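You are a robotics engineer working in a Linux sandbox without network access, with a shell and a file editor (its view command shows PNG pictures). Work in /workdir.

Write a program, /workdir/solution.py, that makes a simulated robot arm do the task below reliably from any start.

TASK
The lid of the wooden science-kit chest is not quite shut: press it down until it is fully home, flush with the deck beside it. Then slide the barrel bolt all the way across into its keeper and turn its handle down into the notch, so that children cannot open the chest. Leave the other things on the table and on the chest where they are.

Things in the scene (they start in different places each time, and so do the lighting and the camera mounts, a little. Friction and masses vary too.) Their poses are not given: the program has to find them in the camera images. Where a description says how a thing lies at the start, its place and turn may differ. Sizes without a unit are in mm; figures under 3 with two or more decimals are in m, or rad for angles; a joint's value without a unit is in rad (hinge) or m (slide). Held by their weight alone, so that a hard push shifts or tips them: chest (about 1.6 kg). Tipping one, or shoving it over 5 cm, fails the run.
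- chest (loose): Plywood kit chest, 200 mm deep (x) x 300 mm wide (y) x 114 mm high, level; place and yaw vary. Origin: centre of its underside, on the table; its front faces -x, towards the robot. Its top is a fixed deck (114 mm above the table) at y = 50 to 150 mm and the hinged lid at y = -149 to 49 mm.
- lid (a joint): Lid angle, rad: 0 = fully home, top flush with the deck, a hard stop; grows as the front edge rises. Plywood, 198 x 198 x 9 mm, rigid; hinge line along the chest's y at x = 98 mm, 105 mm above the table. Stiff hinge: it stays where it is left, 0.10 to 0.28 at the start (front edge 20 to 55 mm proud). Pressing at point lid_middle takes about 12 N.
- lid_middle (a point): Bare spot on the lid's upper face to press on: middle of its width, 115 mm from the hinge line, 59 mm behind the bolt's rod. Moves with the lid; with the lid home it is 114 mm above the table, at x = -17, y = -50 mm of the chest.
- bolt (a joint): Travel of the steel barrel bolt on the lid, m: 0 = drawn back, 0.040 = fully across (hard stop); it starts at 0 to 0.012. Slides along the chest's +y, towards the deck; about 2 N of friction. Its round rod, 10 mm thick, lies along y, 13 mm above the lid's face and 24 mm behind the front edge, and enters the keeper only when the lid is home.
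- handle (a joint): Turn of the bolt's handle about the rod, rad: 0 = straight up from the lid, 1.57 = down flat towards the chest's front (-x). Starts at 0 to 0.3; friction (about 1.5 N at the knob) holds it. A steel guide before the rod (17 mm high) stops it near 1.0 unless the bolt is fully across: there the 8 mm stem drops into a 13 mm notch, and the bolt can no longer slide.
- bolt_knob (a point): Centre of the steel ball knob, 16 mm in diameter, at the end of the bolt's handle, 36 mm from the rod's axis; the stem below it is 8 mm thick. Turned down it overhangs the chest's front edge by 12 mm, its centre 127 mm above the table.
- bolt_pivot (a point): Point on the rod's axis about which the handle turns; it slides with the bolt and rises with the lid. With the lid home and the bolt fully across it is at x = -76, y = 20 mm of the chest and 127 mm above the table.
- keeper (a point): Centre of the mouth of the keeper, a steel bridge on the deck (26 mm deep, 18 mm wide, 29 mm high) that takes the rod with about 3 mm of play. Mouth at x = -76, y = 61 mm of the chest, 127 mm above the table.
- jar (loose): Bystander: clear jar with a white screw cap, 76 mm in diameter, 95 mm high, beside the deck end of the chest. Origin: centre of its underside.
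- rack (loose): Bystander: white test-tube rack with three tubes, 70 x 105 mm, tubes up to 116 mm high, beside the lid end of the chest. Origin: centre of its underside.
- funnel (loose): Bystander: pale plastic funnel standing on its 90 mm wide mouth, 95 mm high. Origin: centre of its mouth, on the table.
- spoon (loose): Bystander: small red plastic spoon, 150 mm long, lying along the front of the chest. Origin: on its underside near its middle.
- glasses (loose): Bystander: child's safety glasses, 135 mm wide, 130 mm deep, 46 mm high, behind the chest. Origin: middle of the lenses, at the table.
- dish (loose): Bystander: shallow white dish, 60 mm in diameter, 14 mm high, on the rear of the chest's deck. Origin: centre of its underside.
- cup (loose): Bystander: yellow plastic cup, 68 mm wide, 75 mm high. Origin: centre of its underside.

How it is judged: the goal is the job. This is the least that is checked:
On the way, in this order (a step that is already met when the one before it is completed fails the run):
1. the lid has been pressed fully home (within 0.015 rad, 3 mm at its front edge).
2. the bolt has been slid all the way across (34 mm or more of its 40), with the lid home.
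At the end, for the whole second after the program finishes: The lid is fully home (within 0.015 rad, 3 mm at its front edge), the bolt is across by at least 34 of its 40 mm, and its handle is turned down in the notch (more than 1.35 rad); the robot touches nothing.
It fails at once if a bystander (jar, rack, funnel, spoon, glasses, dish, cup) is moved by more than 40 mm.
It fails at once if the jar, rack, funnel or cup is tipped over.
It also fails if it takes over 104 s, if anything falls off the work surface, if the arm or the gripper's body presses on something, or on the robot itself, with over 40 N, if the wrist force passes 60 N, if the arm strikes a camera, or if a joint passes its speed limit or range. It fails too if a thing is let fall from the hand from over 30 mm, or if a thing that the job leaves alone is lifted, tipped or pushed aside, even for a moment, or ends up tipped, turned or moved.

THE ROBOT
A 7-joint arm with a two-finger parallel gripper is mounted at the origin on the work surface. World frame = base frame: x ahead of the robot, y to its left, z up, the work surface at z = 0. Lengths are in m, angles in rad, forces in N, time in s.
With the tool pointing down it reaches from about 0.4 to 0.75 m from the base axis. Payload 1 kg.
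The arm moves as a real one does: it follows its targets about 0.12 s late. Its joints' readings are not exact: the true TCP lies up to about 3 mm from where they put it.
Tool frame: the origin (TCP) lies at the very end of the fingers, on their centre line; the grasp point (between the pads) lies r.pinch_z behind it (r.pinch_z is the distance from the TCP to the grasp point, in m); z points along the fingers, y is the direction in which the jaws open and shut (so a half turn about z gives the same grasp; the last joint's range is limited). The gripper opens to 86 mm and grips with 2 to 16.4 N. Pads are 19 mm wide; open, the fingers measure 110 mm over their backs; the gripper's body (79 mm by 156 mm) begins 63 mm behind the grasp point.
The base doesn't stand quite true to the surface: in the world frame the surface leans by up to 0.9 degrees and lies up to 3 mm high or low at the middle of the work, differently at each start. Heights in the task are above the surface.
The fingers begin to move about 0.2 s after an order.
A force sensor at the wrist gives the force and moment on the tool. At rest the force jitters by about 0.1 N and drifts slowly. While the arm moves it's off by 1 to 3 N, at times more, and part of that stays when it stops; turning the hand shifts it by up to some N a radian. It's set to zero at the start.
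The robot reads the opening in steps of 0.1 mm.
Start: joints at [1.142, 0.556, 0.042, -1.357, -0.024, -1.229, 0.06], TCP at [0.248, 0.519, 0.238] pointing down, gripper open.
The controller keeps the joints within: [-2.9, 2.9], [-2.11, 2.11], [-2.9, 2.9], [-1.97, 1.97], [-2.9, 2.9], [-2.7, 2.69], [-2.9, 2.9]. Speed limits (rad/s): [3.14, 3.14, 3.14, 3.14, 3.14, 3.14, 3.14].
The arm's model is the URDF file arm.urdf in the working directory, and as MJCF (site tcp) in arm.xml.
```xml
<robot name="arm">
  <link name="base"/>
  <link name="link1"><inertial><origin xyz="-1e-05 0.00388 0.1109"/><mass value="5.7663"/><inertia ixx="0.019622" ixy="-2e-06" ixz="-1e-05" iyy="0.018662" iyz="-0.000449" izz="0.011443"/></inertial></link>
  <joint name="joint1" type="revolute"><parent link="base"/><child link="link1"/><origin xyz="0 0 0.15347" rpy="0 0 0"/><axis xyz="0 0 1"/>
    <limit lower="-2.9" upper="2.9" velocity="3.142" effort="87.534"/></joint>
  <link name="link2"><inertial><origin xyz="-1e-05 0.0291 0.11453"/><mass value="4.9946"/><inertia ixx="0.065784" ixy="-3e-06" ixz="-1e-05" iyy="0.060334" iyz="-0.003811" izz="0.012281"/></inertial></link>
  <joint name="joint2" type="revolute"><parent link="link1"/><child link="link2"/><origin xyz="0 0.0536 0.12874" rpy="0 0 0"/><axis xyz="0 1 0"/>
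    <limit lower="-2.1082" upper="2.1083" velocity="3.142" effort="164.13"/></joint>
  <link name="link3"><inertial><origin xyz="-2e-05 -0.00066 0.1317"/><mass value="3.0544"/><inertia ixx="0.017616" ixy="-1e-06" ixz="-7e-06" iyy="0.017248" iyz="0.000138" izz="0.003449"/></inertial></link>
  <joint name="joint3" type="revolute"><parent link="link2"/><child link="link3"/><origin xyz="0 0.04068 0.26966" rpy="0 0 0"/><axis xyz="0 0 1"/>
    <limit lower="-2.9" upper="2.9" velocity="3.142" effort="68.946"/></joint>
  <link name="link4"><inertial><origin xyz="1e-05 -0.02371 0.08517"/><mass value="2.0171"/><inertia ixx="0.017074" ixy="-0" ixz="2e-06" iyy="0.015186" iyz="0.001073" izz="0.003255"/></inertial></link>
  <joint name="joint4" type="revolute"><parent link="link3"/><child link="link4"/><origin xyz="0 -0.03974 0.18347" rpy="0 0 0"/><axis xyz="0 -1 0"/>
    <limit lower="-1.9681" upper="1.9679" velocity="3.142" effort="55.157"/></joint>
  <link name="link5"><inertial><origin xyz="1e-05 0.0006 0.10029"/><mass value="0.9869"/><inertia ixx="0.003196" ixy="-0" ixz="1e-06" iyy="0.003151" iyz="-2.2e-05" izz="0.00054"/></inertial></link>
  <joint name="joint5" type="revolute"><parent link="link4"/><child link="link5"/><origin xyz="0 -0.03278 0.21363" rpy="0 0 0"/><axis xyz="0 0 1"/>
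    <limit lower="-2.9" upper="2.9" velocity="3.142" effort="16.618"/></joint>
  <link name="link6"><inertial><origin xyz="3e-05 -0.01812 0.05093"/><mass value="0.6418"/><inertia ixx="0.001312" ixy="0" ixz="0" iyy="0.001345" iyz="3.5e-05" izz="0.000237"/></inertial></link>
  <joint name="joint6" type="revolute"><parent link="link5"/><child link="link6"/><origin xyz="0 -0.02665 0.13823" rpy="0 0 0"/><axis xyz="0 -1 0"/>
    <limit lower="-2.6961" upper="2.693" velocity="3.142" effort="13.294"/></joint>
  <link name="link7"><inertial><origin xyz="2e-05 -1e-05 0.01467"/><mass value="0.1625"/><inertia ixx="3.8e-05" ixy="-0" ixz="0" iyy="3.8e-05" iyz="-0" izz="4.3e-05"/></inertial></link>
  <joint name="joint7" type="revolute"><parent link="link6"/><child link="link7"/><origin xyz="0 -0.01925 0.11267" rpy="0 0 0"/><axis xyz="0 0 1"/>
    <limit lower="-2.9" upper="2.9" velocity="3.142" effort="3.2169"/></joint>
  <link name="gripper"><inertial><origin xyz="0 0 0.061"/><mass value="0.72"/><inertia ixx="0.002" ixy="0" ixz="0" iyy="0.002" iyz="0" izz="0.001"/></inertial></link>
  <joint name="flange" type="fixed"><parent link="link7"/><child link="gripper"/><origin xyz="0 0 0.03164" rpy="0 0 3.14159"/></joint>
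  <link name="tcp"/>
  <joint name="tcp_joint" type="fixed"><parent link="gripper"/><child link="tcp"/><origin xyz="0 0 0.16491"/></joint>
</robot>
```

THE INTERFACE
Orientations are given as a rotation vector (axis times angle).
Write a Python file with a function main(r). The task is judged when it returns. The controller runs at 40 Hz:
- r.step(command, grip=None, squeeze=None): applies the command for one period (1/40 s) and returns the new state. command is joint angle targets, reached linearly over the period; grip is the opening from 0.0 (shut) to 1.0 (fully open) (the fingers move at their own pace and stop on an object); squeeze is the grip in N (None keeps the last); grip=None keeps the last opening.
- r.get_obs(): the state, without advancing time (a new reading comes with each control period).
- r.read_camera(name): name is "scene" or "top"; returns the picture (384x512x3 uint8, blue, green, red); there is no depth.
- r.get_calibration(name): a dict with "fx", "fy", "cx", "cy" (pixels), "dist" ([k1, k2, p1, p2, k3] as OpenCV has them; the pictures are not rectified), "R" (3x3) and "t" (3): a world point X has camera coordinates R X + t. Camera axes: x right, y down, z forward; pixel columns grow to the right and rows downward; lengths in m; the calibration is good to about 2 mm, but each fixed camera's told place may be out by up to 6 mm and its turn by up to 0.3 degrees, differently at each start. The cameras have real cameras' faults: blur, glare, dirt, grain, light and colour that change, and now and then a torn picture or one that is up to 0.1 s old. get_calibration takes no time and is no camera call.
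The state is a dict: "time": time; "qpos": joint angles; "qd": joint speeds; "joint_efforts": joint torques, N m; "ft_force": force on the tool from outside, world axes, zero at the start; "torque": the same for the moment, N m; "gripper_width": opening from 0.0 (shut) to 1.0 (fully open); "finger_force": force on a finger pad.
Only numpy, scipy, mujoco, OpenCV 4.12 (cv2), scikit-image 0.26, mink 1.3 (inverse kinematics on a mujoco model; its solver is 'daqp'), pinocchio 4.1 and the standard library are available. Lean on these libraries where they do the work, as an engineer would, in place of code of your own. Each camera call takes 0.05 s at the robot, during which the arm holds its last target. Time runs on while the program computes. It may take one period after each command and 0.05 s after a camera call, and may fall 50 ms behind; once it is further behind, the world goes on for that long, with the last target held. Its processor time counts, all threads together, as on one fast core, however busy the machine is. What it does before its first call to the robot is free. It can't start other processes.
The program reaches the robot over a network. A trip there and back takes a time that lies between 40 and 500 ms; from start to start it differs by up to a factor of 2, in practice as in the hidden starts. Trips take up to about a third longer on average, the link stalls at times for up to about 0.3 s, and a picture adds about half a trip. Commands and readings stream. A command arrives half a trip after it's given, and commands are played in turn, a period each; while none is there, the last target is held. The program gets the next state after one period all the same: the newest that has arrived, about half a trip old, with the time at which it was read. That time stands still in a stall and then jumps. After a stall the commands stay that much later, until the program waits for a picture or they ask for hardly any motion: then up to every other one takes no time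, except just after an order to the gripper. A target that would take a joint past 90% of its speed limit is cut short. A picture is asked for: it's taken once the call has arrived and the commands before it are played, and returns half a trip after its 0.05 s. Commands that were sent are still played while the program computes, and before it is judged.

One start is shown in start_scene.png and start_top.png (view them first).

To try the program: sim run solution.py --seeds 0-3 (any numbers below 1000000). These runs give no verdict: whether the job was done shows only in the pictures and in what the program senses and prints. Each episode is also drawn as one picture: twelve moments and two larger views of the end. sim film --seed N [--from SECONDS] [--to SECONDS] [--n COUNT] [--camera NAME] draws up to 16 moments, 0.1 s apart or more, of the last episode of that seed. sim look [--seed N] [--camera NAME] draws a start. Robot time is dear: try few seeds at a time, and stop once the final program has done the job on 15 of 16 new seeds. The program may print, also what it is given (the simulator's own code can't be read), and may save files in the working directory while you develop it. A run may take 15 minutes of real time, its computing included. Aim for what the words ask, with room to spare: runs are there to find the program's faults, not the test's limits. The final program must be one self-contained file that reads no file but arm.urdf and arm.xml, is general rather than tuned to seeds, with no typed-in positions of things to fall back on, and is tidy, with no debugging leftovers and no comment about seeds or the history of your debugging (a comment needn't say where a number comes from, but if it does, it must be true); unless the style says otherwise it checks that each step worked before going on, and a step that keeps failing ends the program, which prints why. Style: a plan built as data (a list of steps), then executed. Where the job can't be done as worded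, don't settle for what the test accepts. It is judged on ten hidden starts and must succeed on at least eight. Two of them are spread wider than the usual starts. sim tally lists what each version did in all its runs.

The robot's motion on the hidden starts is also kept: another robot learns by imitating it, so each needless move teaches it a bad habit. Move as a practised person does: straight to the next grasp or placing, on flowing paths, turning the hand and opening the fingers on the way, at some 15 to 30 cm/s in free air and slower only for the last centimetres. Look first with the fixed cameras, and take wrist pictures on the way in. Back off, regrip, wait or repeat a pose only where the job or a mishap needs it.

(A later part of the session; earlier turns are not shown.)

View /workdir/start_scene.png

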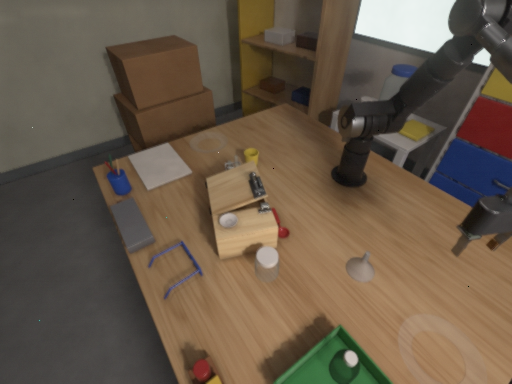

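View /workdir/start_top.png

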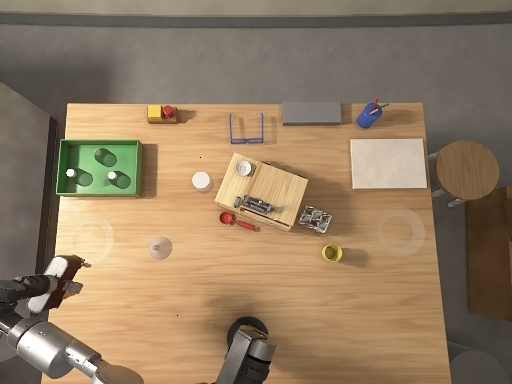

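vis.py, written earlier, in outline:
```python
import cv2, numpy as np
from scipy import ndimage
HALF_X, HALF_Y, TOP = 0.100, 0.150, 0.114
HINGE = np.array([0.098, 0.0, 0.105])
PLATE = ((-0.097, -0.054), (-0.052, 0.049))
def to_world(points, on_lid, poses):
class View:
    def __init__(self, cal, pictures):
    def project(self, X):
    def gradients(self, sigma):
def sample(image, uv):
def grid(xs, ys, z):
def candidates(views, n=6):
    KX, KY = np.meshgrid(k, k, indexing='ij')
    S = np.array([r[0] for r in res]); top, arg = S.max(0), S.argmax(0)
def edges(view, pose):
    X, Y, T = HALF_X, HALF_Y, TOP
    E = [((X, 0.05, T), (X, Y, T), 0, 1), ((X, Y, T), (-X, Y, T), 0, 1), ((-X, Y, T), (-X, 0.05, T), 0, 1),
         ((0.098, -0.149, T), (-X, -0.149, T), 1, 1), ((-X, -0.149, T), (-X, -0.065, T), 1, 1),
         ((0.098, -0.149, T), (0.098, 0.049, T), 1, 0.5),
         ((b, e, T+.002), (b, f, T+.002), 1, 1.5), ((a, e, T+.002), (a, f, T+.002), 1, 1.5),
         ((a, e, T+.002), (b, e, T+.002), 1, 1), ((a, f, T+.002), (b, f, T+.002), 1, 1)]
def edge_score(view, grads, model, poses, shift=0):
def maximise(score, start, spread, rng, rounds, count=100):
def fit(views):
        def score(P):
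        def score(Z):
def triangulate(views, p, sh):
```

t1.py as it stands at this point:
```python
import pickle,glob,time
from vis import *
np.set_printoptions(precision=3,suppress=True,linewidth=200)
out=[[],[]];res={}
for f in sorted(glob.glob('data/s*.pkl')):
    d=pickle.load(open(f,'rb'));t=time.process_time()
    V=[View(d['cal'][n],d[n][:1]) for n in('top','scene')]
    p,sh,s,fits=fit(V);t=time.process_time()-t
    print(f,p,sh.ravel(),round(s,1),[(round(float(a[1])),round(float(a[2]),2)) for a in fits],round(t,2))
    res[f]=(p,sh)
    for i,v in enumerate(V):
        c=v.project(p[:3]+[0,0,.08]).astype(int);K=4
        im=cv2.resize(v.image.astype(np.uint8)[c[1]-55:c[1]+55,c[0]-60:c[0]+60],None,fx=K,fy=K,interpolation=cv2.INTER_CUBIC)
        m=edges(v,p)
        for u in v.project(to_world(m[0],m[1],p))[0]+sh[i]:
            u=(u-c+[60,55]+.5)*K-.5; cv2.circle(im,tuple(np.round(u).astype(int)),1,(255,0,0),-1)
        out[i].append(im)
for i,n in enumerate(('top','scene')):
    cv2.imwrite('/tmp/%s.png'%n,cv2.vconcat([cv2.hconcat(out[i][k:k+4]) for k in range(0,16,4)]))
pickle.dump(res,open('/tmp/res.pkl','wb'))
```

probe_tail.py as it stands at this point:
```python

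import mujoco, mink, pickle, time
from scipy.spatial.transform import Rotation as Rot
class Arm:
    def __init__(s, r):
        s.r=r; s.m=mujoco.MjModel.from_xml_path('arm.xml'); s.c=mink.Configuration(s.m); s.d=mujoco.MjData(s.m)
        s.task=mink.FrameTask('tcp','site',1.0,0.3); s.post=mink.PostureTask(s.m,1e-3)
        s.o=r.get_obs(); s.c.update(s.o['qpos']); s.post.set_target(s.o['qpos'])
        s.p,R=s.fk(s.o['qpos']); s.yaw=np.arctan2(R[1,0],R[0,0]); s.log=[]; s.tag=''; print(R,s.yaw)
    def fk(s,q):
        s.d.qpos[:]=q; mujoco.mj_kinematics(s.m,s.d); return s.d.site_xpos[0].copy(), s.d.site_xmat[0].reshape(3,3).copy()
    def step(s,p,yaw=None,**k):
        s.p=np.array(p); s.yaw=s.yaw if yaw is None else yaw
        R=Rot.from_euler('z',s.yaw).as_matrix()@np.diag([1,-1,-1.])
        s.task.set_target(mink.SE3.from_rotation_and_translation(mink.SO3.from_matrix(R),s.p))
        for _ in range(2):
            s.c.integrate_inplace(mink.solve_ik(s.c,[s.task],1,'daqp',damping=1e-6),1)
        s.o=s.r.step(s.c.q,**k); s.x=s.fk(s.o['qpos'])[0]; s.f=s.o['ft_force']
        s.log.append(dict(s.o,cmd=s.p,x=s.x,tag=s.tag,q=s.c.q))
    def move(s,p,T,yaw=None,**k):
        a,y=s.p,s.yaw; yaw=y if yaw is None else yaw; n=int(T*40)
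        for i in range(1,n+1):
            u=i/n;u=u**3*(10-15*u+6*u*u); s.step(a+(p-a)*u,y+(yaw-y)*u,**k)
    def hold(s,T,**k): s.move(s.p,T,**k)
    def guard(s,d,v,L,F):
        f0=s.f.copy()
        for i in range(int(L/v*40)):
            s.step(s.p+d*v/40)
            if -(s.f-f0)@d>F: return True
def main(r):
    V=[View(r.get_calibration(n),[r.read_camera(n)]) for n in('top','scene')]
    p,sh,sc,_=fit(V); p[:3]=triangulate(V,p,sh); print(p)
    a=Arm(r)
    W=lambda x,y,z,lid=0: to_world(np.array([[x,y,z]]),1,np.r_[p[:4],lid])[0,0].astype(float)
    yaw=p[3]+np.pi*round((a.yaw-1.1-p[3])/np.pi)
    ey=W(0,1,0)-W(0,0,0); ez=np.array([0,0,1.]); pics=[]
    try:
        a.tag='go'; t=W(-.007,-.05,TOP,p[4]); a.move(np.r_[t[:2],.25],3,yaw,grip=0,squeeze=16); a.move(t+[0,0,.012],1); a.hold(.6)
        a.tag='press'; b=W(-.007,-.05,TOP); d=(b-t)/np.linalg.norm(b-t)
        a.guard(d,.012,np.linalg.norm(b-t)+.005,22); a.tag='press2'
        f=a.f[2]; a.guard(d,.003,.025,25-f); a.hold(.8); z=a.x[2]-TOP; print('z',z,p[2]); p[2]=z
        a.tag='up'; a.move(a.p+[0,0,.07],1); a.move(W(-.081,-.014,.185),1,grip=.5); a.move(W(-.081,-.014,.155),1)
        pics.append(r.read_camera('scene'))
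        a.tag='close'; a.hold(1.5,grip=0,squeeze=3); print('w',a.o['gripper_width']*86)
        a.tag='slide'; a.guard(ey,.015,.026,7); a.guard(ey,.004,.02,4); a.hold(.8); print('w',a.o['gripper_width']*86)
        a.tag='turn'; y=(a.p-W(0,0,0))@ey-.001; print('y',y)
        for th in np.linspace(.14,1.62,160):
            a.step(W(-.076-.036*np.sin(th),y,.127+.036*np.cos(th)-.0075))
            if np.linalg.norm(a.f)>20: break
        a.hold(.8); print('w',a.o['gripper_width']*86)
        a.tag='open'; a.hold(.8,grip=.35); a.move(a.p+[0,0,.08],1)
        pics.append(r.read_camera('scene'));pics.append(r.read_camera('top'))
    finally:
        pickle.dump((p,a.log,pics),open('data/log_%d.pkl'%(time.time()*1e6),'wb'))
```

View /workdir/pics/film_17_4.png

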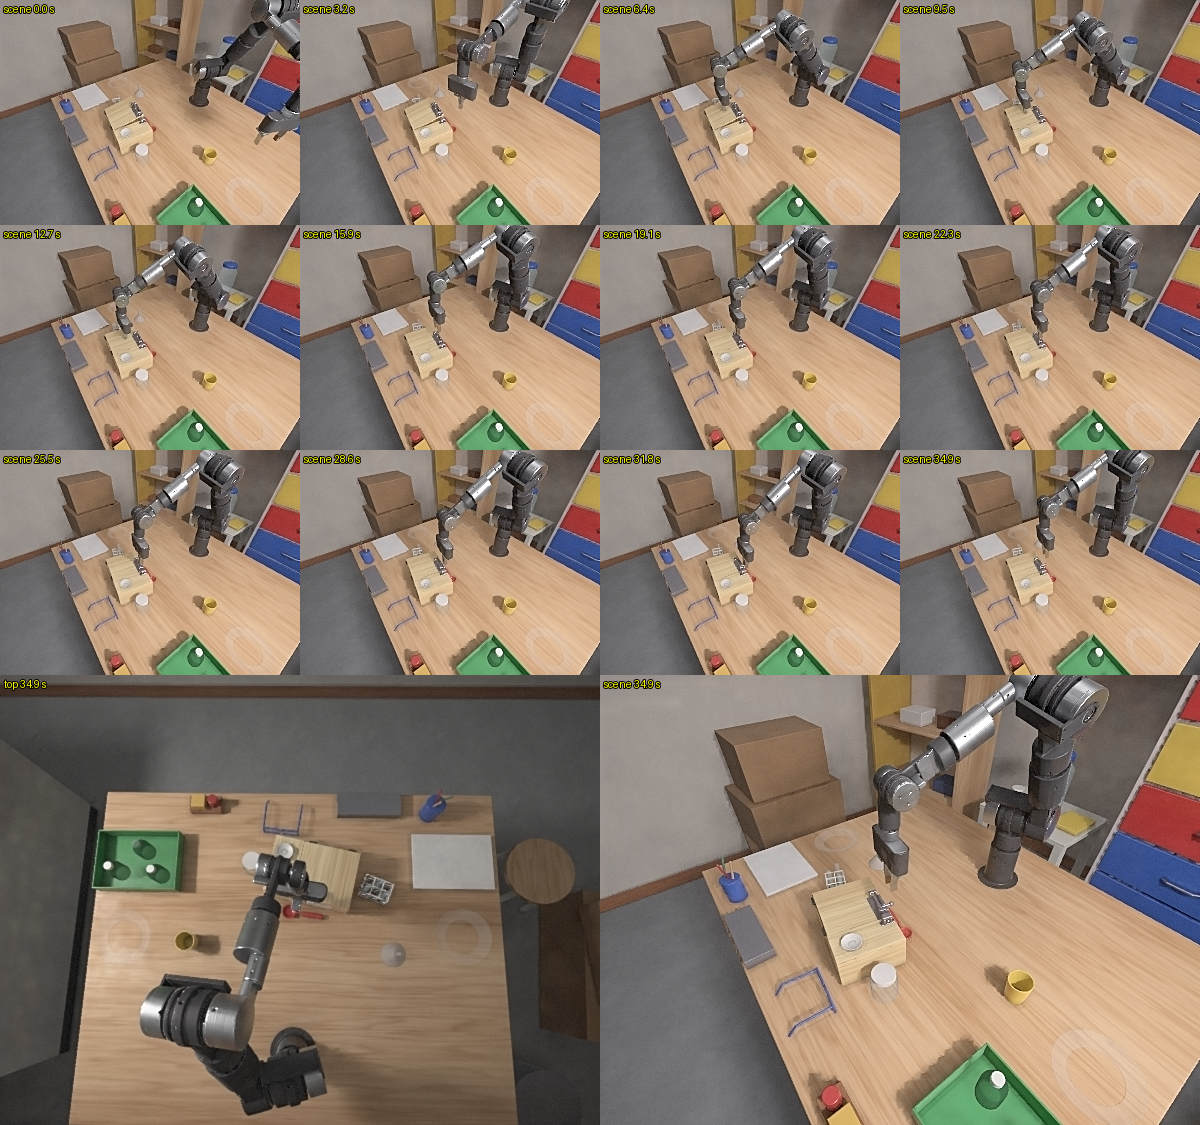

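```bash
cd /workdir; cat > t3.py <<'E'
import pickle,glob
from vis import *
o=[[],[]]
xs=np.arange(0.13,-0.13,-.0005);ys=np.arange(0.13,-0.13,-.0005)
for f in sorted(glob.glob('data/s*.pkl')):
    d=pickle.load(open(f,'rb'))
    for i,n in enumerate(('top','scene')):
        v=View(d['cal'][n],d[n][:1])
        X=np.stack(np.broadcast_arrays(xs[:,None],ys[None],0.0),-1)
        o[i].append(cv2.remap(v.image,v.project(X).astype(np.float32),None,cv2.INTER_CUBIC).clip(0,255))
rows=[]
for a in o:
    r=[np.mean(a,0),a[0],a[11]]
    r=[x.astype(np.uint8).copy() for x in r]
    for x in r:
        for R in(60,70,80): cv2.circle(x,(260,260),R*2,(0,0,255))
    rows.append(cv2.hconcat(r))
cv2.imwrite('/tmp/z.png',cv2.vconcat(rows))
E
python t3.py
```

View /tmp/z.png

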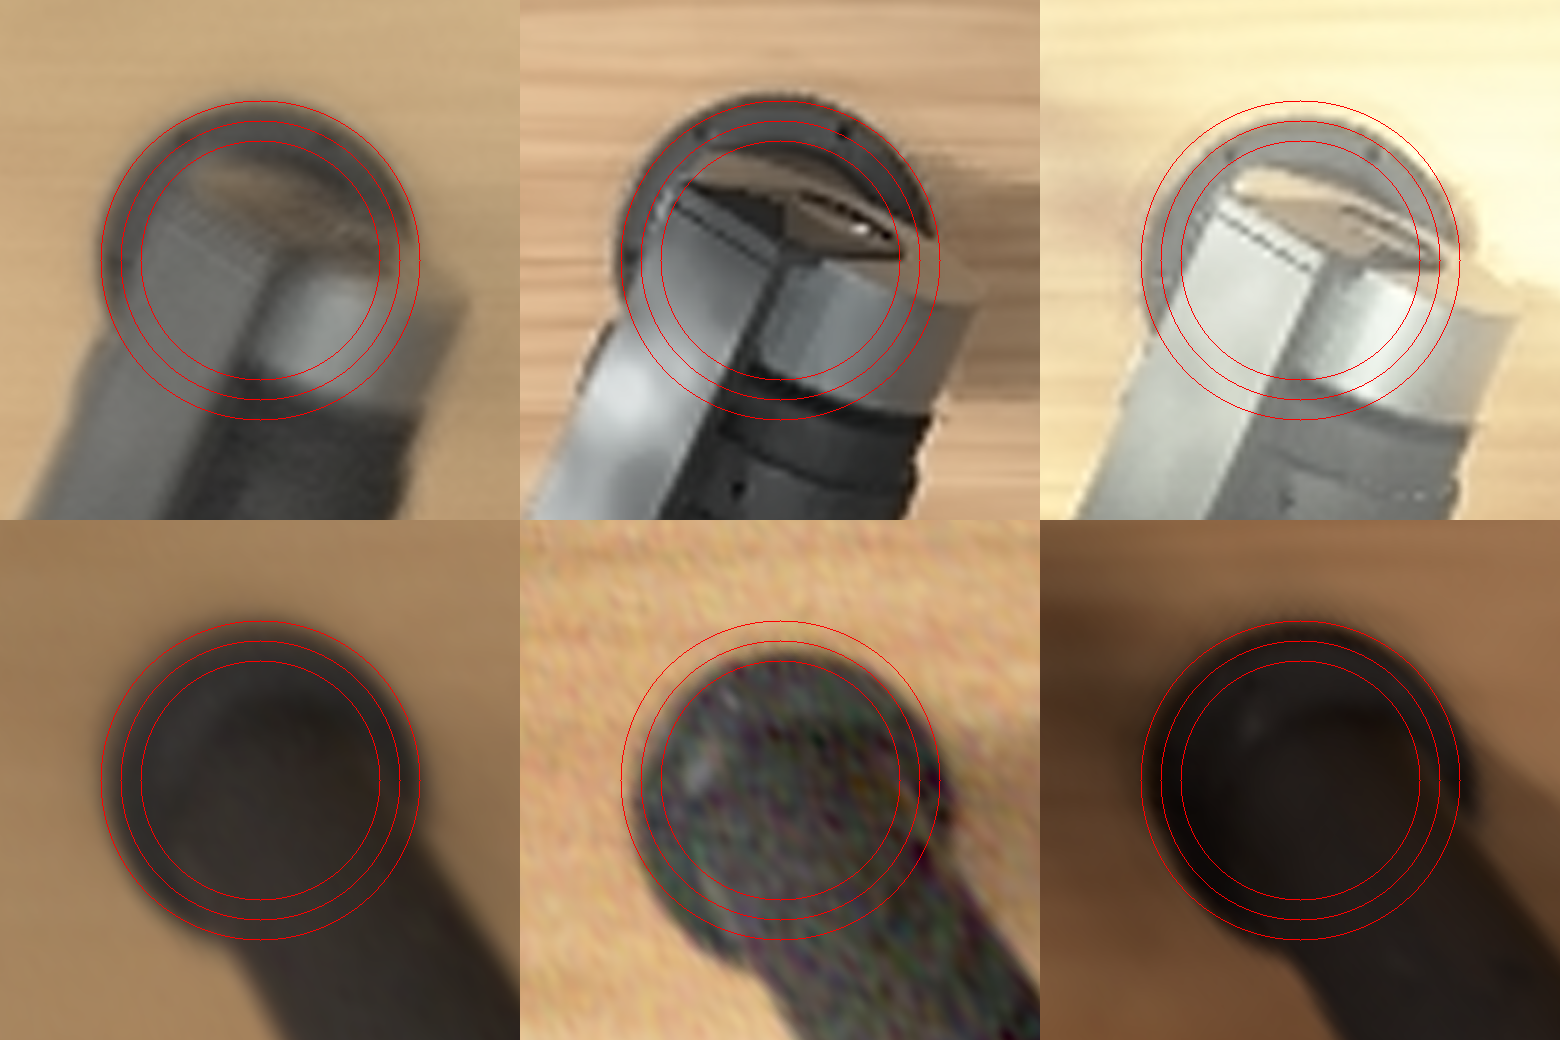

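```bash
cd /workdir; cat > t4.py <<'E'
import pickle,glob
from vis import *
from scipy.optimize import least_squares
np.set_printoptions(precision=1,suppress=True,linewidth=200)
res=pickle.load(open('/tmp/res.pkl','rb'))
def foot(v,R=.078):
    toward=np.arctan2(v.centre[1],v.centre[0])
    a=toward+np.linspace(-1.4,1.4,84)
    m=(np.c_[R*np.cos(a),R*np.sin(a),0*a],np.zeros(84,np.float32),np.ones(14,np.float32))
    g=v.gradients(1.0)
    z,s=maximise(lambda Z:edge_score(v,g,m,np.zeros((len(Z),5)),Z[:,None].astype(np.float32)),[0,0],[1.5,1.5],np.random.default_rng(0),8,48)
    return z,s
for R in(.076,.078,.080):
  D=[];S=[]
  for f,(p,sh) in res.items():
    d=pickle.load(open(f,'rb'))
    V=[View(d['cal'][n],d[n][:1]) for n in('top','scene')]
    c=p[:3]+[0,0,.114];c[2]=.114+0; uv=[v.project(p[:3]+[0,0,.114])+s for v,s in zip(V,sh)]
    F=[foot(v,R) for v in V]
    o=[least_squares(lambda x:v.project(c+np.r_[x,0]/1e3)-u,[0,0]).x for v,u in zip(V,uv)]
    o2=[least_squares(lambda x:v.project(c+np.r_[x,0]/1e3)-u+k[0],[0,0]).x for v,u,k in zip(V,uv,F)]
    D.append(np.r_[o[0]-o[1],o2[0]-o2[1],F[0][0],F[1][0],F[0][1],F[1][1]])
    if R==.078:print(f,D[-1])
  print(R,np.mean(D,0),np.std(D,0))
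E
python t4.py
```

```text
0.076 [ 0.2  0.3 -3.   0.5 -0.1 -0.9  0.   0.1 29.3 31.9] [6.5 4.1 3.  3.7 0.9 1.  0.7 1.1 2.2 1.7]
data/s00.pkl [14.1  7.4 -0.1 -0.7 -0.5 -1.4  1.3 -2.1 30.  32.1]
data/s01.pkl [-6.7  4.5 -1.8 -5.3 -2.3  1.2 -0.3 -0.1 31.1 32.6]
data/s02.pkl [ 7.9 -5.3  0.6 -0.5  0.1 -2.   0.6  1.  29.8 32.1]
data/s03.pkl [-2.1 -5.2  2.2  4.   1.3 -0.3 -0.8  1.4 29.5 31.2]
data/s04.pkl [-2.1  2.6 -5.8 -7.1 -0.3  0.9  0.6 -2.2 30.6 32.6]
data/s05.pkl [-0.2  2.6 -0.8 -3.6 -0.5 -0.1 -0.7 -0.9 30.1 32.7]
data/s06.pkl [-8.3 -2.3 -7.5 -4.9  1.   0.7 -0.6 -1.4 32.3 33.4]
data/s07.pkl [ 2.7 -2.6 -3.1  2.5  1.2 -0.3  1.2 -0.5 29.4 32. ]
data/s08.pkl [-7.2 -4.5 -6.6 -3.9  0.7 -0.3 -0.8 -0.1 29.9 32.7]
data/s09.pkl [ 9.9 -1.5 -0.9 -3.3 -0.7 -1.9  0.9 -0.3 29.4 32. ]
data/s10.pkl [-0.3 -4.3 -3.4 -5.2 -0.2  0.   0.8 -0.4 32.2 33.2]
data/s11.pkl [-6.   4.   0.6  3.5  0.6  1.7 -0.5 -0.4 22.3 32.3]
data/s12.pkl [-0.4  5.5  2.1  4.6 -1.  -0.5 -0.6  1.1 28.1 26.1]
data/s13.pkl [ 7.5  3.5 -0.7 -0.7 -0.6 -1.1  0.7 -1.  29.5 32.6]
data/s14.pkl [-6.3 -2.1 -2.7  1.  -0.6  0.5  0.3  1.  28.5 31.5]
data/s15.pkl [ 0.2  2.4  1.2  3.8 -0.6 -0.1  0.3  0.9 27.8 30.1]
0.078 [ 0.2  0.3 -1.7 -1.  -0.2 -0.2  0.1 -0.3 29.4 31.8] [6.5 4.1 2.9 3.7 0.9 1.  0.7 1.1 2.2 1.7]
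0.08 [ 0.2  0.3 -0.5 -2.4 -0.2  0.5  0.3 -0.6 29.3 31.6] [6.5 4.1 2.9 3.7 0.9 1.  0.7 1.1 2.2 1.7]
```

```bash
cd /workdir; cat > solution.py <<'E'
"""Shut the kit chest: press the lid home, slide the bolt across, turn its handle down.

The two fixed cameras find the chest; the hard stops of lid, bolt and handle are found by touch.
Lengths are in m, angles in rad, forces in N, times in s.
"""
from collections import namedtuple
from dataclasses import dataclass

import cv2
import mink
import mujoco
import numpy as np
from scipy import interpolate, ndimage, optimize
from scipy.spatial.transform import Rotation

# The chest, in its own frame, with the lid home.
HALF_X, HALF_Y, TOP = 0.100, 0.150, 0.114
HINGE = np.array([0.098, 0.0, 0.105])
LID_Y = (-0.149, 0.049)
PLATE_X, PLATE_Y = (-0.097, -0.054), (-0.052, 0.049)  # the bolt's steel plate
PRESS_POINT = np.array([-0.007, -0.050, TOP])  # just behind lid_middle: the hand clears the knob
ROD_X, ROD_Z, HANDLE_LENGTH = -0.076, 0.127, 0.036
KNOB_Y_START, KNOB_Y_ACROSS = -0.010, 0.020
HANDLE_START, HANDLE_ON_GUIDE, HANDLE_DOWN = 0.15, 1.0, np.pi / 2

# The robot.
PERIOD = 1 / 40
FULL_OPENING = 0.086
FOOT_RADIUS = 0.0775  # the round flange of its base
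SHOULDER = np.array([0.0, 0.0, 0.282])
WRIST_TO_TCP = 0.309
WRIST_REACH_MIN = 0.478  # from the shoulder; any nearer, the elbow is close to its limit
SENSOR_TO_KNOB = 0.18  # lever that turns the wrist's moment into a side force
GRASP_DEPTH = 0.0065  # the fingertips reach this far past the knob's centre
ACCELERATION = 0.4
UP = np.array([0.0, 0.0, 1.0])


class StepFailed(Exception):
    """A step's check did not pass."""


# --------------------------------------------------------------------------------------- seeing

def to_world(points, on_lid, poses):
    """Chest points (N, 3) to world points (M, N, 3) for M poses (x, y, z, yaw, lid angle)."""
    x, y, z, yaw, lid = np.atleast_2d(poses).T[:, :, None]
    px, py, pz = (np.atleast_2d(points) - HINGE).T
    c, s = 1 + (np.cos(lid) - 1) * on_lid, np.sin(lid) * on_lid
    px, pz = c * px + s * pz + HINGE[0], c * pz - s * px + HINGE[2]
    c, s = np.cos(yaw), np.sin(yaw)
    return np.stack([x + c * px - s * py, y + s * px + c * py, z + pz], -1)


def sample(image, pixels):
    return cv2.remap(image, np.ascontiguousarray(pixels, np.float32), None, cv2.INTER_LINEAR,
                     borderMode=cv2.BORDER_REPLICATE)


# Short pieces of edge, each of PIECE_POINTS consecutive points and with one weight.
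Outline = namedtuple("Outline", "points on_lid weights")
PIECE_POINTS = 6


class View:
    """An undistorted picture, in log colour, and the camera that took it."""

    def __init__(self, calibration, picture):
        self.R, self.t = np.asarray(calibration["R"]), np.asarray(calibration["t"])
        self.focal = np.array([calibration["fx"], calibration["fy"]])
        self.middle = np.array([calibration["cx"], calibration["cy"]])
        self.place = -self.R.T @ self.t
        K = np.diag([*self.focal, 1.0])
        K[:2, 2] = self.middle
        maps = cv2.initUndistortRectifyMap(K, np.asarray(calibration["dist"]), None, K,
                                           picture.shape[1::-1], cv2.CV_32FC1)
        picture = cv2.remap(picture, *maps, cv2.INTER_CUBIC, borderMode=cv2.BORDER_REPLICATE)
        self.log = np.log(picture.astype(np.float32) + 15)
        self.warmth = cv2.GaussianBlur(self.log[..., 2] - self.log[..., 0], (0, 0), 1.0)
        self._gradients = {}

    def project(self, points):
        local = points @ self.R.T + self.t
        return local[..., :2] / local[..., 2:] * self.focal + self.middle

    def gradients(self, blur):
        if blur not in self._gradients:
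            smooth = cv2.GaussianBlur(self.log, (0, 0), blur) * blur
            self._gradients[blur] = [cv2.Sobel(smooth, -1, dx, 1 - dx, ksize=1) for dx in (1, 0)]
        return self._gradients[blur]

    def edge_score(self, pixels, weights, blur):
        """How strongly the colour changes across each of M projected outlines (M, N, 2)."""
        pieces = pixels.reshape(len(pixels), -1, PIECE_POINTS, 2)
        along = pieces[:, :, -1] - pieces[:, :, 0]
        along /= np.linalg.norm(along, axis=-1, keepdims=True)
        gx, gy = (cv2.resize(sample(g, pixels), pieces.shape[1::-1], interpolation=cv2.INTER_AREA)
                  for g in self.gradients(blur))
        across = gx * along[..., 1:] - gy * along[..., :1]
        brightness = across.mean(-1)
        hue = np.linalg.norm(across - brightness[..., None], axis=-1)
        return np.log1p(np.hypot(brightness, 2 * hue) / 0.06) @ weights


def chest_outline(view, pose):
    """The chest's edges that this camera can see."""
    eye = Rotation.from_euler("z", -pose[3]).apply(view.place - pose[:3])
    X, Y, T, plate_z, under = HALF_X, HALF_Y, TOP, TOP + 0.002, HINGE[2]
    far, seam = LID_Y
    edges = [  # from, to, on the lid, weight
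        ((X, seam, T), (X, Y, T), 0, 1.0),
        ((X, Y, T), (-X, Y, T), 0, 1.0),
        ((-X, Y, T), (-X, seam, T), 0, 1.0),
        ((HINGE[0], far, T), (-X, far, T), 1, 1.0),
        ((-X, far, T), (-X, -0.065, T), 1, 1.0),
        ((HINGE[0], far, T), (HINGE[0], seam, T), 1, 0.5)]
    edges += [((x, PLATE_Y[0], plate_z), (x, PLATE_Y[1], plate_z), 1, 1.5) for x in PLATE_X]
    edges += [((PLATE_X[0], y, plate_z), (PLATE_X[1], y, plate_z), 1, 1.0) for y in PLATE_Y]
    if eye[1] > Y + 0.1:
        edges += [((X, Y, 0), (-X, Y, 0), 0, 1.0),
                  ((X, Y, 0), (X, Y, T), 0, 1.0),
                  ((-X, Y, 0), (-X, Y, T), 0, 1.0),
                  ((0.03, seam, under), (-X, seam, under), 1, 0.7),
                  ((0.03, seam + 0.001, T), (-0.05, seam + 0.001, T), 0, 0.7)]
    if eye[0] > X + 0.1:
        edges += [((X, Y, 0), (X, -Y, 0), 0, 1.0), ((X, -Y, 0), (X, -Y, under), 0, 1.0)]
    if eye[0] < -X - 0.05:
        edges += [((-X, Y, 0), (-X, -Y, 0), 0, 0.5)]
    points, on_lid, weights = [], [], []
    for start, end, rides, weight in edges:
        pieces = max(1, round(np.linalg.norm(np.subtract(end, start)) / 0.04))
        count = pieces * PIECE_POINTS
        points.append(np.linspace(start, end, 2 * count + 1)[1::2])
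        on_lid += [rides] * count
        weights += [weight] * pieces
    return Outline(np.vstack(points), np.array(on_lid), np.array(weights))


def maximise(score, start, spread, rounds, count=96):
    """Cross-entropy search on a score that takes many guesses at once; gives (best, its score)."""
    rng = np.random.default_rng(0)
    mean, cov = np.array(start, float), np.diag(np.square(spread))
    for _ in range(rounds):
        guesses = rng.multivariate_normal(mean, cov, count, method="cholesky")
        elite = guesses[np.argsort(-score(guesses))[:count // 6]]
        moves = elite - mean
        mean = elite.mean(0)
        cov = 0.45 * cov + 0.275 * (np.cov(elite.T) + moves.T @ moves / len(moves))
    return mean, score(mean[None])[0]


def rough_poses(views, count=4):
    """Chest poses, with scores, that put a bar of steel amid wood where the bolt should be."""
    cell = 0.006
    xs, ys = np.arange(0.15, 0.90, cell), np.arange(-0.55, 0.55, cell)
    bolt = np.array([ROD_X, -0.005, TOP + 0.008])
    greyness = {}
    for lid in (0.14, 0.24):
        height = to_world(bolt, 1, [0, 0, 0, 0, lid])[0, 0, 2]
        plane = np.stack(np.broadcast_arrays(xs[:, None], ys[None, :], height), -1)
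        greyness[lid] = 0
        for view in views:
            warmth = sample(view.warmth, view.project(plane))
            wood = float(np.median(warmth))
            greyness[lid] += np.clip((wood - warmth) / max(wood, 0.15), 0.25, 0.8)

    def area(yaw, *boxes):
        dx, dy = np.mgrid[-28:29, -28:29] * cell
        x = bolt[0] + np.cos(yaw) * dx + np.sin(yaw) * dy
        y = bolt[1] - np.sin(yaw) * dx + np.cos(yaw) * dy
        inside = sum((x > x0) & (x < x1) & (y > y0) & (y < y1) for x0, x1, y0, y1 in boxes)
        return inside / inside.sum()

    tried, scores = [], []
    for yaw in np.radians(np.arange(-70, 71, 7)):
        steel = area(yaw, (-0.096, -0.056, -0.058, 0.068))
        wood = area(yaw, (-0.044, 0.0, -0.10, 0.09), (-0.13, -0.11, -0.08, 0.08),
                    (-0.096, -0.044, -0.13, -0.08), (-0.096, -0.044, 0.085, 0.13))
        for lid, grey in greyness.items():
            tried.append((yaw, lid))
            scores.append(cv2.filter2D(grey, -1, steel - wood))
    best, which = np.max(scores, 0), np.argmax(scores, 0)
    peaks = np.argwhere(best == ndimage.maximum_filter(best, 9))
    for i, j in sorted(peaks, key=lambda peak: -best[tuple(peak)])[:count]:
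        pose = np.array([0, 0, 0, *tried[which[i, j]]])
        pose[:2] = (xs[i], ys[j]) - to_world(bolt, 1, pose)[0, 0, :2]
        yield pose, best[i, j]


def fit_pose(views, guess):
    """The pose near `guess` whose outline suits all views at once, and its score."""
    outlines = [chest_outline(view, guess) for view in views]

    def score(poses):
        prior = (poses[:, 2] / 0.004) ** 2 + ((poses[:, 4] - 0.19) / 0.07) ** 2
        return sum(v.edge_score(v.project(to_world(o.points, o.on_lid, poses)), o.weights, 2.0)
                   for v, o in zip(views, outlines)) - prior / 2

    return maximise(score, guess, [0.008, 0.008, 0.002, 0.08, 0.05], rounds=7, count=72)


def fit_shifts(views, pose):
    """Refine yaw and lid angle while each picture may shift; gives pose, shifts, mean score."""
    outlines = [chest_outline(view, pose) for view in views]

    def score(states, blur):
        poses = np.c_[np.tile(pose[:3], (len(states), 1)), states[:, :2]]
        shifts = states[:, 2:].reshape(len(states), -1, 1, 2).swapaxes(0, 1)
        return sum(v.edge_score(v.project(to_world(o.points, o.on_lid, poses)) + s, o.weights, blur)
                   for v, o, s in zip(views, outlines, shifts))

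    state = np.r_[pose[3:], np.zeros(2 * len(views))]
    spread = np.r_[0.02, 0.025, np.ones(2 * len(views))]
    state, _ = maximise(lambda states: score(states, 1.4), state, spread, rounds=10)
    state, total = maximise(lambda states: score(states, 0.8), state, 0.4 * spread, rounds=10)
    quality = total / sum(o.weights.sum() for o in outlines)
    return np.r_[pose[:3], state[:2]], state[2:].reshape(-1, 2), quality


def find_foot(view):
    """The pixel at which the origin is really seen, from the near rim of the robot's foot."""
    pieces = 14
    angles = np.arctan2(view.place[1], view.place[0]) + np.linspace(-1.4, 1.4, pieces * PIECE_POINTS)
    rim = view.project(FOOT_RADIUS * np.c_[np.cos(angles), np.sin(angles), 0 * angles])
    shift, _ = maximise(lambda shifts: view.edge_score(rim + shifts[:, None], np.ones(pieces), 1.0),
                        [0, 0], [1.5, 1.5], rounds=8, count=48)
    return view.project(np.zeros(3)) + shift


def locate_chest(views):
    """The chest's pose, the quality of its outline, and the misfit between the views.

    Its place is solved for together with each camera's mounting error, which the robot's foot
    helps to pin down.
    """
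    fits = [(*fit_pose(views, guess), steel) for guess, steel in rough_poses(views)]
    pose = max(fits, key=lambda fit: fit[1] + 60 * fit[2])[0]
    pose, shifts, quality = fit_shifts(views, pose)
    seen = [np.array([view.project(pose[:3] + TOP * UP) + shift, find_foot(view)])
            for view, shift in zip(views, shifts)]

    def residuals(unknowns):
        place, errors = unknowns[:3], unknowns[3:].reshape(-1, 2, 3)
        marks = np.array([place + TOP * UP, np.zeros(3)])
        parts = [[place[2] / 0.0025]]
        for view, pixels, (offset, turn) in zip(views, seen, errors):
            moved = Rotation.from_rotvec(turn).apply(marks - view.place) + view.place + offset
            parts += [(view.project(moved) - pixels).ravel() / 0.3, offset / 0.003, turn / 0.0027]
        return np.concatenate(parts)

    solved = optimize.least_squares(residuals, np.r_[pose[:3], np.zeros(6 * len(views))], x_scale=1e-3)
    return np.r_[solved.x[:3], pose[3:]], quality, np.sqrt(2 * solved.cost)


# --------------------------------------------------------------------------------------- moving

def hand_rotation(yaw, lean):
    """Fingers down, jaws along the yawed y axis, the wrist leaning towards the yawed +x."""
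    return Rotation.from_euler("ZYX", [yaw, lean, np.pi])


def spline(points):
    """A smooth curve that starts and ends at the end points and rounds off the others."""
    degree = min(3, len(points) - 1)
    knots = np.r_[[0] * degree, np.linspace(0, 1, len(points) - degree + 1), [1] * degree]
    return interpolate.BSpline(knots, np.array(points), degree)(np.linspace(0, 1, 200))


def ease(share):
    share = np.clip(share, 0, 1)
    return share * share * (3 - 2 * share)


Reading = namedtuple("Reading", "time tcp force torque width")


class Arm:
    """Streams TCP targets to the robot and keeps the readings that come back."""

    def __init__(self, robot, model):
        self.robot = robot
        self.commanded, self.measured = mink.Configuration(model), mink.Configuration(model)
        self.tcp_task = mink.FrameTask("tcp", "site", position_cost=1.0, orientation_cost=0.3)
        self.elbow_task = mink.PostureTask(model, cost=0.02 * np.eye(model.nv)[2])
        self.limits = [mink.ConfigurationLimit(model, min_distance_from_limits=0.02)]
        state = robot.get_obs()
        self.commanded.update(state["qpos"])
        self.elbow_task.set_target(state["qpos"])
        pose = self.commanded.get_transform_frame_to_world("tcp", "site")
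        self.target = pose.translation()
        self.rotation = Rotation.from_matrix(pose.rotation().as_matrix())
        self.speed, self.grip, self.squeeze = 0.0, None, None
        self.readings = []
        self._record(state)

    def _record(self, state):
        if self.readings and state["time"] <= self.readings[-1].time:
            return
        self.measured.update(state["qpos"])
        tcp = self.measured.get_transform_frame_to_world("tcp", "site").translation()
        self.readings.append(Reading(state["time"], tcp, np.array(state["ft_force"]),
                                     np.array(state["torque"]), state["gripper_width"] * FULL_OPENING))

    def now(self, count=3):
        """The mean of the newest readings."""
        return Reading(*(np.mean(column, 0) for column in zip(*self.readings[-count:])))

    def set_fingers(self, opening, squeeze=None):
        """Order an opening, which goes out with the next target."""
        self.grip, self.squeeze = opening / FULL_OPENING, squeeze

    def step(self, target):
        self.speed = np.linalg.norm(target - self.target) / PERIOD
        self.target = target
        self.tcp_task.set_target(mink.SE3.from_rotation_and_translation(
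            mink.SO3.from_matrix(self.rotation.as_matrix()), target))
        for _ in range(2):
            velocity = mink.solve_ik(self.commanded, [self.tcp_task, self.elbow_task], PERIOD, "daqp",
                                     damping=1e-6, limits=self.limits)
            self.commanded.integrate_inplace(velocity, PERIOD)
        self._record(self.robot.step(self.commanded.q, grip=self.grip, squeeze=self.squeeze))
        self.grip = self.squeeze = None

    def travel(self, path, speed, end_speed=0.0, rotation=None):
        """Run along a polyline from the present speed; yields the distance left at each period."""
        marks = np.r_[0, np.cumsum(np.linalg.norm(np.diff(path, axis=0), axis=1))]
        length, done, pace = marks[-1], 0.0, self.speed
        first = self.rotation
        turn = np.zeros(3) if rotation is None else (rotation * first.inv()).as_rotvec()
        change = ACCELERATION * PERIOD
        while done < length:
            braking = np.sqrt(end_speed ** 2 + 2 * ACCELERATION * (length - done) + change ** 2 / 4)
            pace = min(pace + change, max(speed, pace - change), braking - change / 2)
            done = min(length, done + max(pace, 0.002) * PERIOD)
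            self.rotation = Rotation.from_rotvec(turn * ease(done / length / 0.9)) * first
            self.step(np.array([np.interp(done, marks, axis) for axis in np.transpose(path)]))
            yield length - done

    def move(self, path, speed, end_speed=0.0, rotation=None, until=lambda: False):
        """Run along a polyline; stops early, and gives True, as soon as `until` holds."""
        return any(until() for _ in self.travel(path, speed, end_speed, rotation))

    def hold(self, until, timeout):
        """Keep still until `until` holds; gives False if it did not in time."""
        for _ in range(round(timeout / PERIOD)):
            if until():
                return True
            self.step(self.target)
        return False


# -------------------------------------------------------------------------------------- the job

LINK_WAIT = 1.3  # longest wait for the effect of a command to be read back


class Job:
    """The steps of the job and what they have learnt about the chest."""

    def __init__(self, robot, model):
        self.robot, self.arm = robot, Arm(robot, model)
        self.pose = self.axes = self.rest = None
        self.knob_y, self.handle = KNOB_Y_START, HANDLE_START
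        self.rod_x, self.misses = ROD_X, 0

    def world(self, point, lid=0.0):
        return to_world(point, 1, [*self.pose[:4], lid])[0, 0]

    def local(self, point):
        return self.axes.T @ (point - self.pose[:3])

    def hand_for(self, point):
        """The most upright hand with which the elbow can fold enough to reach a chest point."""
        for lean in np.arange(0, 0.55, 0.02):
            rotation = hand_rotation(self.pose[3], lean)
            wrist = self.world(point) - WRIST_TO_TCP * rotation.apply(UP)
            if np.linalg.norm(wrist - SHOULDER) >= WRIST_REACH_MIN:
                break
        return rotation

    def knob(self, y, handle):
        return np.array([self.rod_x - HANDLE_LENGTH * np.sin(handle), y,
                         ROD_Z + HANDLE_LENGTH * np.cos(handle)])

    def knob_hand(self):
        return self.hand_for(self.knob(KNOB_Y_ACROSS, HANDLE_DOWN) - GRASP_DEPTH * UP)

    def tcp_at_knob(self, y, handle):
        return self.world(self.knob(y, handle)) + GRASP_DEPTH * self.knob_hand().apply(UP)

    def held_knob(self, reading):
        """Where a held knob is on the chest, going by the joints' readings."""
        return self.local(reading.tcp - GRASP_DEPTH * self.arm.rotation.apply(UP))

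    def load(self, reading):
        """Force on the fingers in chest axes; sideways, the moment is the steadier measure."""
        moment = self.axes.T @ (reading.torque - self.rest.torque)
        return np.array([-moment[1] / SENSOR_TO_KNOB, moment[0] / SENSOR_TO_KNOB,
                         reading.force[2] - self.rest.force[2]])

    def holds_knob(self):
        return 0.0145 < self.arm.now().width < 0.0175

    def find_chest(self):
        views = [View(self.robot.get_calibration(name), self.robot.read_camera(name))
                 for name in ("top", "scene")]
        pose, quality, misfit = locate_chest(views)
        if quality < 0.75 or misfit > 5.0:
            raise StepFailed(f"no clear chest in the pictures (edges {quality:.2f}, misfit {misfit:.1f})")
        self.pose, self.axes = pose, Rotation.from_euler("z", pose[3]).as_matrix()
        self.rest = self.arm.now()
        return (f"at ({pose[0]:.3f}, {pose[1]:.3f}), yaw {pose[3]:.2f}, lid {pose[4]:.2f} "
                f"(edges {quality:.2f}, misfit {misfit:.1f})")

    def reach_lid(self):
        """Come in over the deck, behind the bolt, shutting the fingers on the way."""
        arm = self.arm
        hover = self.world(PRESS_POINT, self.pose[4] + 0.12)
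        over_deck = self.world([PRESS_POINT[0], 0.10, 0.26])
        arm.set_fingers(0.0, squeeze=16)
        if arm.move(spline([arm.target, over_deck, hover + 0.08 * UP, hover]), 0.28, 0.04,
                    self.hand_for(PRESS_POINT), until=lambda: np.linalg.norm(arm.now().force) > 15):
            raise StepFailed("met something on the way")
        return "above the lid"

    def press_lid(self):
        """Follow the lid down until the fingers stand still under a rising force."""
        arm = self.arm

        def force():
            return arm.now().force[2] - self.rest.force[2]

        def height():
            return self.local(arm.now().tcp)[2] - TOP

        def at_stop():
            still = arm.readings[-8].tcp[2] - arm.readings[-1].tcp[2] < 0.0004
            return force() > 32 or (force() > 18 and still and height() < 0.007)

        home = self.world(PRESS_POINT)
        felt = False
        if self.local(arm.target)[2] > TOP:
            felt = arm.move(spline([arm.target, home + 0.004 * UP, home - 0.005 * UP]), 0.04, 0.008,
                            until=at_stop)
        felt = felt or arm.move([arm.target, home - 0.022 * UP], 0.008, until=at_stop)
        if not (felt or arm.hold(at_stop, LINK_WAIT)) or abs(height()) > 0.009:
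            raise StepFailed(f"no stop at deck height ({force():.0f} N at {height() * 1e3:+.1f} mm)")
        report = f"home with {force():.0f} N, {height() * 1e3:+.1f} mm from the height seen"
        lean = np.arccos(-arm.rotation.apply(UP)[2])
        self.pose[2] += height() - 0.0095 * np.sin(lean)  # a leaning fingertip lands on its edge
        return report

    def grip_knob(self):
        """Bring the open fingers round the knob from behind, and shut them along the rod."""
        arm = self.arm
        goal = self.tcp_at_knob(self.knob_y, self.handle)
        if self.local(arm.target)[2] < TOP and self.local(arm.target)[0] > PLATE_X[1]:
            behind = goal + 0.055 * self.axes[:, 0]
            path = spline([arm.target, arm.target + 0.04 * UP, behind, (behind + goal) / 2, goal])
            opened = False
            for _ in arm.travel(path, 0.16, rotation=self.knob_hand()):
                if not opened and self.local(arm.target)[2] > TOP - 0.006:
                    arm.set_fingers(0.052)
                    opened = True
        else:
            self.open_fingers(0.040)
            arm.move(spline([arm.target, (arm.target + goal) / 2 + 0.004 * UP, goal]), 0.08)
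        arm.set_fingers(0.0, squeeze=8)
        arm.hold(lambda: arm.now().width > 0.03, LINK_WAIT)
        arm.hold(lambda: arm.now(1).width < 0.03 and np.ptp([r.width for r in arm.readings[-4:]]) < 3e-4,
                 LINK_WAIT + 0.5)
        free = [r for r in arm.readings[-30:] if r.width > 0.038][-4:] or arm.readings[-1:]
        self.rest = Reading(*(np.mean(column, 0) for column in zip(*free)))
        if not self.holds_knob():
            self.misses += 1
            self.rod_x = ROD_X + 0.007 * (-1) ** self.misses * ((self.misses + 1) // 2)
            raise StepFailed(f"the fingers shut to {arm.now().width * 1e3:.1f} mm, not on the knob")
        return f"held, fingers {arm.now().width * 1e3:.1f} mm apart"

    def slide_bolt(self):
        """Slide to the hard stop, bearing down a little so that the chest stays where it is."""
        arm = self.arm
        start = self.knob_y
        near = max(start + 0.001, KNOB_Y_ACROSS - 0.004)
        first = len(arm.readings)

        def point(y):
            return self.tcp_at_knob(y, self.handle) - 0.002 * UP

        def friction():
            sliding = [-self.load(r)[1] for r in arm.readings[first:]
                       if start + 0.006 < self.held_knob(r)[1] < near]
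            return np.median(sliding) if len(sliding) > 5 else 3.0

        def at_stop():
            return -self.load(arm.now())[1] > friction() + 1.2

        felt = (arm.move([arm.target, point(min(start + 0.004, near - 0.0005)), point(near)], 0.035, 0.006,
                         until=at_stop)
                or arm.move([arm.target, point(near + 0.013)], 0.006, until=at_stop)
                or arm.hold(at_stop, LINK_WAIT / 2))
        self.knob_y = self.held_knob(arm.now())[1]
        miss = self.knob_y - KNOB_Y_ACROSS
        if not self.holds_knob():
            raise StepFailed("the knob slipped out")
        if miss < -0.009:
            raise StepFailed(f"the bolt stuck {-miss * 1e3:.0f} mm short")
        return (f"{'stop felt' if felt else 'pushed to'} {miss * 1e3:+.1f} mm from the place seen, "
                f"friction {friction():.1f} N")

    def turn_handle(self):
        """Swing the knob down in a light grip, which lets it turn and give between the pads."""
        arm = self.arm
        y = self.knob_y + 0.001
        arm.set_fingers(0.0, squeeze=3)
        first = len(arm.readings)

        def height(reading):
            return self.held_knob(reading)[2] - ROD_Z

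        def at_stop():
            return self.load(arm.now())[2] > 4.2 and height(arm.now()) < 0.018

        arc = [self.tcp_at_knob(y, angle) for angle in np.linspace(self.handle + 0.1, HANDLE_DOWN, 30)]
        felt = (arm.move([arm.target, *arc], 0.035, 0.008, until=at_stop)
                or arm.move([arm.target, arc[-1] - 0.007 * UP], 0.008, until=at_stop)
                or arm.hold(at_stop, LINK_WAIT / 2))
        held = [r for r in arm.readings[first:] if r.width > 0.0145]
        left = height(held[-1] if held else arm.readings[first])
        if not self.holds_knob():
            self.handle = np.arccos(np.clip(left / HANDLE_LENGTH, 0.3, 0.99))
            raise StepFailed("the knob slipped out")
        if not felt or left > 0.005:
            self.handle = HANDLE_ON_GUIDE - 0.1
            raise StepFailed(f"the handle {'stopped' if felt else 'met no stop'} at {left * 1e3:+.0f} mm")
        return f"down on its stop, knob {left * 1e3:+.1f} mm from the rod's height"

    def open_fingers(self, opening):
        self.arm.set_fingers(opening)
        self.arm.hold(lambda: False, 0.3)

    def let_go(self):
        arm = self.arm
        self.open_fingers(0.034)
        clear = arm.target + 0.07 * UP
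        arm.move([arm.target, clear], 0.16)
        if not arm.hold(lambda: arm.now().tcp[2] > clear[2] - 0.02 and arm.now().width > 0.03, LINK_WAIT):
            raise StepFailed("the hand did not come clear")
        return "hand clear"


Step = namedtuple("Step", "name action tries back_to")

PLAN = [
    Step("find the chest", Job.find_chest, 5, "find the chest"),
    Step("reach the lid", Job.reach_lid, 1, None),
    Step("press the lid", Job.press_lid, 2, "press the lid"),
    Step("grip the knob", Job.grip_knob, 4, "grip the knob"),
    Step("slide the bolt", Job.slide_bolt, 3, "grip the knob"),
    Step("turn the handle", Job.turn_handle, 3, "grip the knob"),
    Step("let go", Job.let_go, 2, "let go"),
]


def main(r):
    cv2.setNumThreads(1)
    job = Job(r, mujoco.MjModel.from_xml_path("arm.xml"))
    names = [step.name for step in PLAN]
    failures = dict.fromkeys(names, 0)
    index = 0
    while index < len(PLAN):
        step = PLAN[index]
        try:
            print(f"{step.name}: {step.action(job)}")
            index += 1
        except StepFailed as reason:
            print(f"{step.name} failed: {reason}")
            failures[step.name] += 1
            if failures[step.name] >= step.tries:
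                print(f"giving up: could not {step.name}")
                return
            index = names.index(step.back_to)
    print("the chest is shut and bolted")
E
cat > wrap_tail.py <<'E'

import pickle, time
_main=main
def main(r):
    L=[]; jobs=[]; tag=['']; pics=[]
    class P:
        def __getattr__(s,k): return getattr(r,k)
        def read_camera(s,n):
            im=r.read_camera(n); pics.append((n,r.get_calibration(n),im)); return im
        def step(s,q,**k):
            o=r.step(q,**k); a=jobs[0].arm
            L.append(dict(o,cmd=a.target,x=a.readings[-1].tcp,tag=tag[0],q=np.array(q))); return o
    def w(st):
        def f(job):
            jobs[:]=[job]; tag[0]=st.name.split()[0]; return st.action(job)
        return st._replace(action=f)
    PLAN[:]=[w(s) for s in PLAN]
    p=P()
    try:
        _main(p); p.read_camera('scene'); p.read_camera('top')
    finally: pickle.dump((jobs[0].pose,L,pics),open('data/log_%d.pkl'%(time.time()*1e6),'wb'))
E
cat > t5.py <<'E'
import pickle,glob,time
from solution import *
np.set_printoptions(precision=4,suppress=True,linewidth=200)
cv2.setNumThreads(1)
for f in sorted(glob.glob('data/s*.pkl')):
    d=pickle.load(open(f,'rb'));t=time.process_time()
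    o=[locate_chest([View(d['cal'][n],d[n][k]) for n in('top','scene')]) for k in(0,1)]
    print(f,o[0][0],(o[1][0]-o[0][0])*1e3,np.round([o[0][1],o[1][1],o[0][2],o[1][2]],2),round((time.process_time()-t)/2,2))
E
OMP_NUM_THREADS=1 python t5.py
```

```text
data/s00.pkl [ 0.5639 -0.0269  0.0004 -0.3581  0.237 ] [ 0.1243 -0.0876  0.064   0.9021 -0.1572] [1.4  1.4  2.55 2.49] 0.33
data/s01.pkl [ 0.5829 -0.0224 -0.0018  0.1526  0.144 ] [-0.0285 -0.0316  0.0557 -0.1138 -1.2566] [1.21 1.2  2.3  2.28] 0.34
data/s02.pkl [ 0.6016  0.0451  0.0007 -0.073   0.1968] [-0.2432 -0.2478 -0.3945  0.9999  3.4753] [1.42 1.42 2.14 2.15] 0.37
data/s03.pkl [ 0.6127 -0.1089  0.0012  0.2     0.1214] [-0.0114  0.0421 -0.0032  0.0807 -0.4462] [1.32 1.32 2.09 2.1 ] 0.38
data/s04.pkl [ 0.6113 -0.0649 -0.0029 -0.1706  0.2141] [ 0.0018 -0.0924 -0.0233 -0.5389  1.0939] [1.53 1.52 2.98 2.99] 0.36
data/s05.pkl [ 0.5223  0.1031 -0.0011 -0.0428  0.1092] [ 0.0754  0.1387 -0.2171  0.9069  0.1707] [1.21 1.22 1.41 1.53] 0.37
data/s06.pkl [ 0.5313  0.0419 -0.0036  0.0059  0.2993] [ 0.0673  0.1423  0.1184  0.5357 -4.8111] [1.22 1.21 3.05 3.06] 0.33
data/s07.pkl [ 0.5092  0.0206 -0.0002  0.0705  0.172 ] [-0.0501  0.0038 -0.0307 -0.3426  0.4914] [1.41 1.41 1.87 1.9 ] 0.33
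data/s08.pkl [ 0.463   0.2045 -0.0037  0.5779  0.2671] [-0.0284 -0.0489 -0.1265 -0.2276  3.2595] [1.31 1.31 2.52 2.6 ] 0.36
data/s09.pkl [ 0.5465 -0.0648 -0.0007  0.166   0.2198] [ 178.733  -363.5482    3.6727  785.2083  -60.652 ] [1.31 0.65 2.08 3.02] 0.39
data/s10.pkl [ 0.606  -0.0376 -0.0022 -0.251   0.1955] [-0.0327  0.1094  0.0251  0.1381  0.2414] [1.52 1.52 1.66 1.62] 0.35
data/s11.pkl [ 0.4942 -0.0382  0.0007 -0.3371  0.1076] [ 0.0784  0.5043  0.2284 -0.8707 -0.7336] [1.07 1.15 1.71 1.82] 0.35
data/s12.pkl [ 0.4845  0.1034  0.0021 -0.1582  0.1327] [-0.0134 -0.026  -0.0591 -0.0699  0.8271] [1.21 1.21 2.27 2.25] 0.37
data/s13.pkl [ 0.6231  0.0972 -0.     -0.329   0.1158] [-0.1458 -0.1425 -0.0689  0.2542  1.4107] [1.27 1.27 1.49 1.49] 0.34
data/s14.pkl [ 0.531  -0.0992 -0.0005  0.2739  0.2355] [-0.3668  0.5732  0.137  -4.0459 -4.6769] [1.22 1.22 1.64 1.26] 0.34
data/s15.pkl [ 0.5639  0.0472  0.0015 -0.3041  0.1719] [-0.0043 -0.1258 -0.0273 -0.3717 -0.2162] [1.38 1.38 1.66 1.65] 0.35
```

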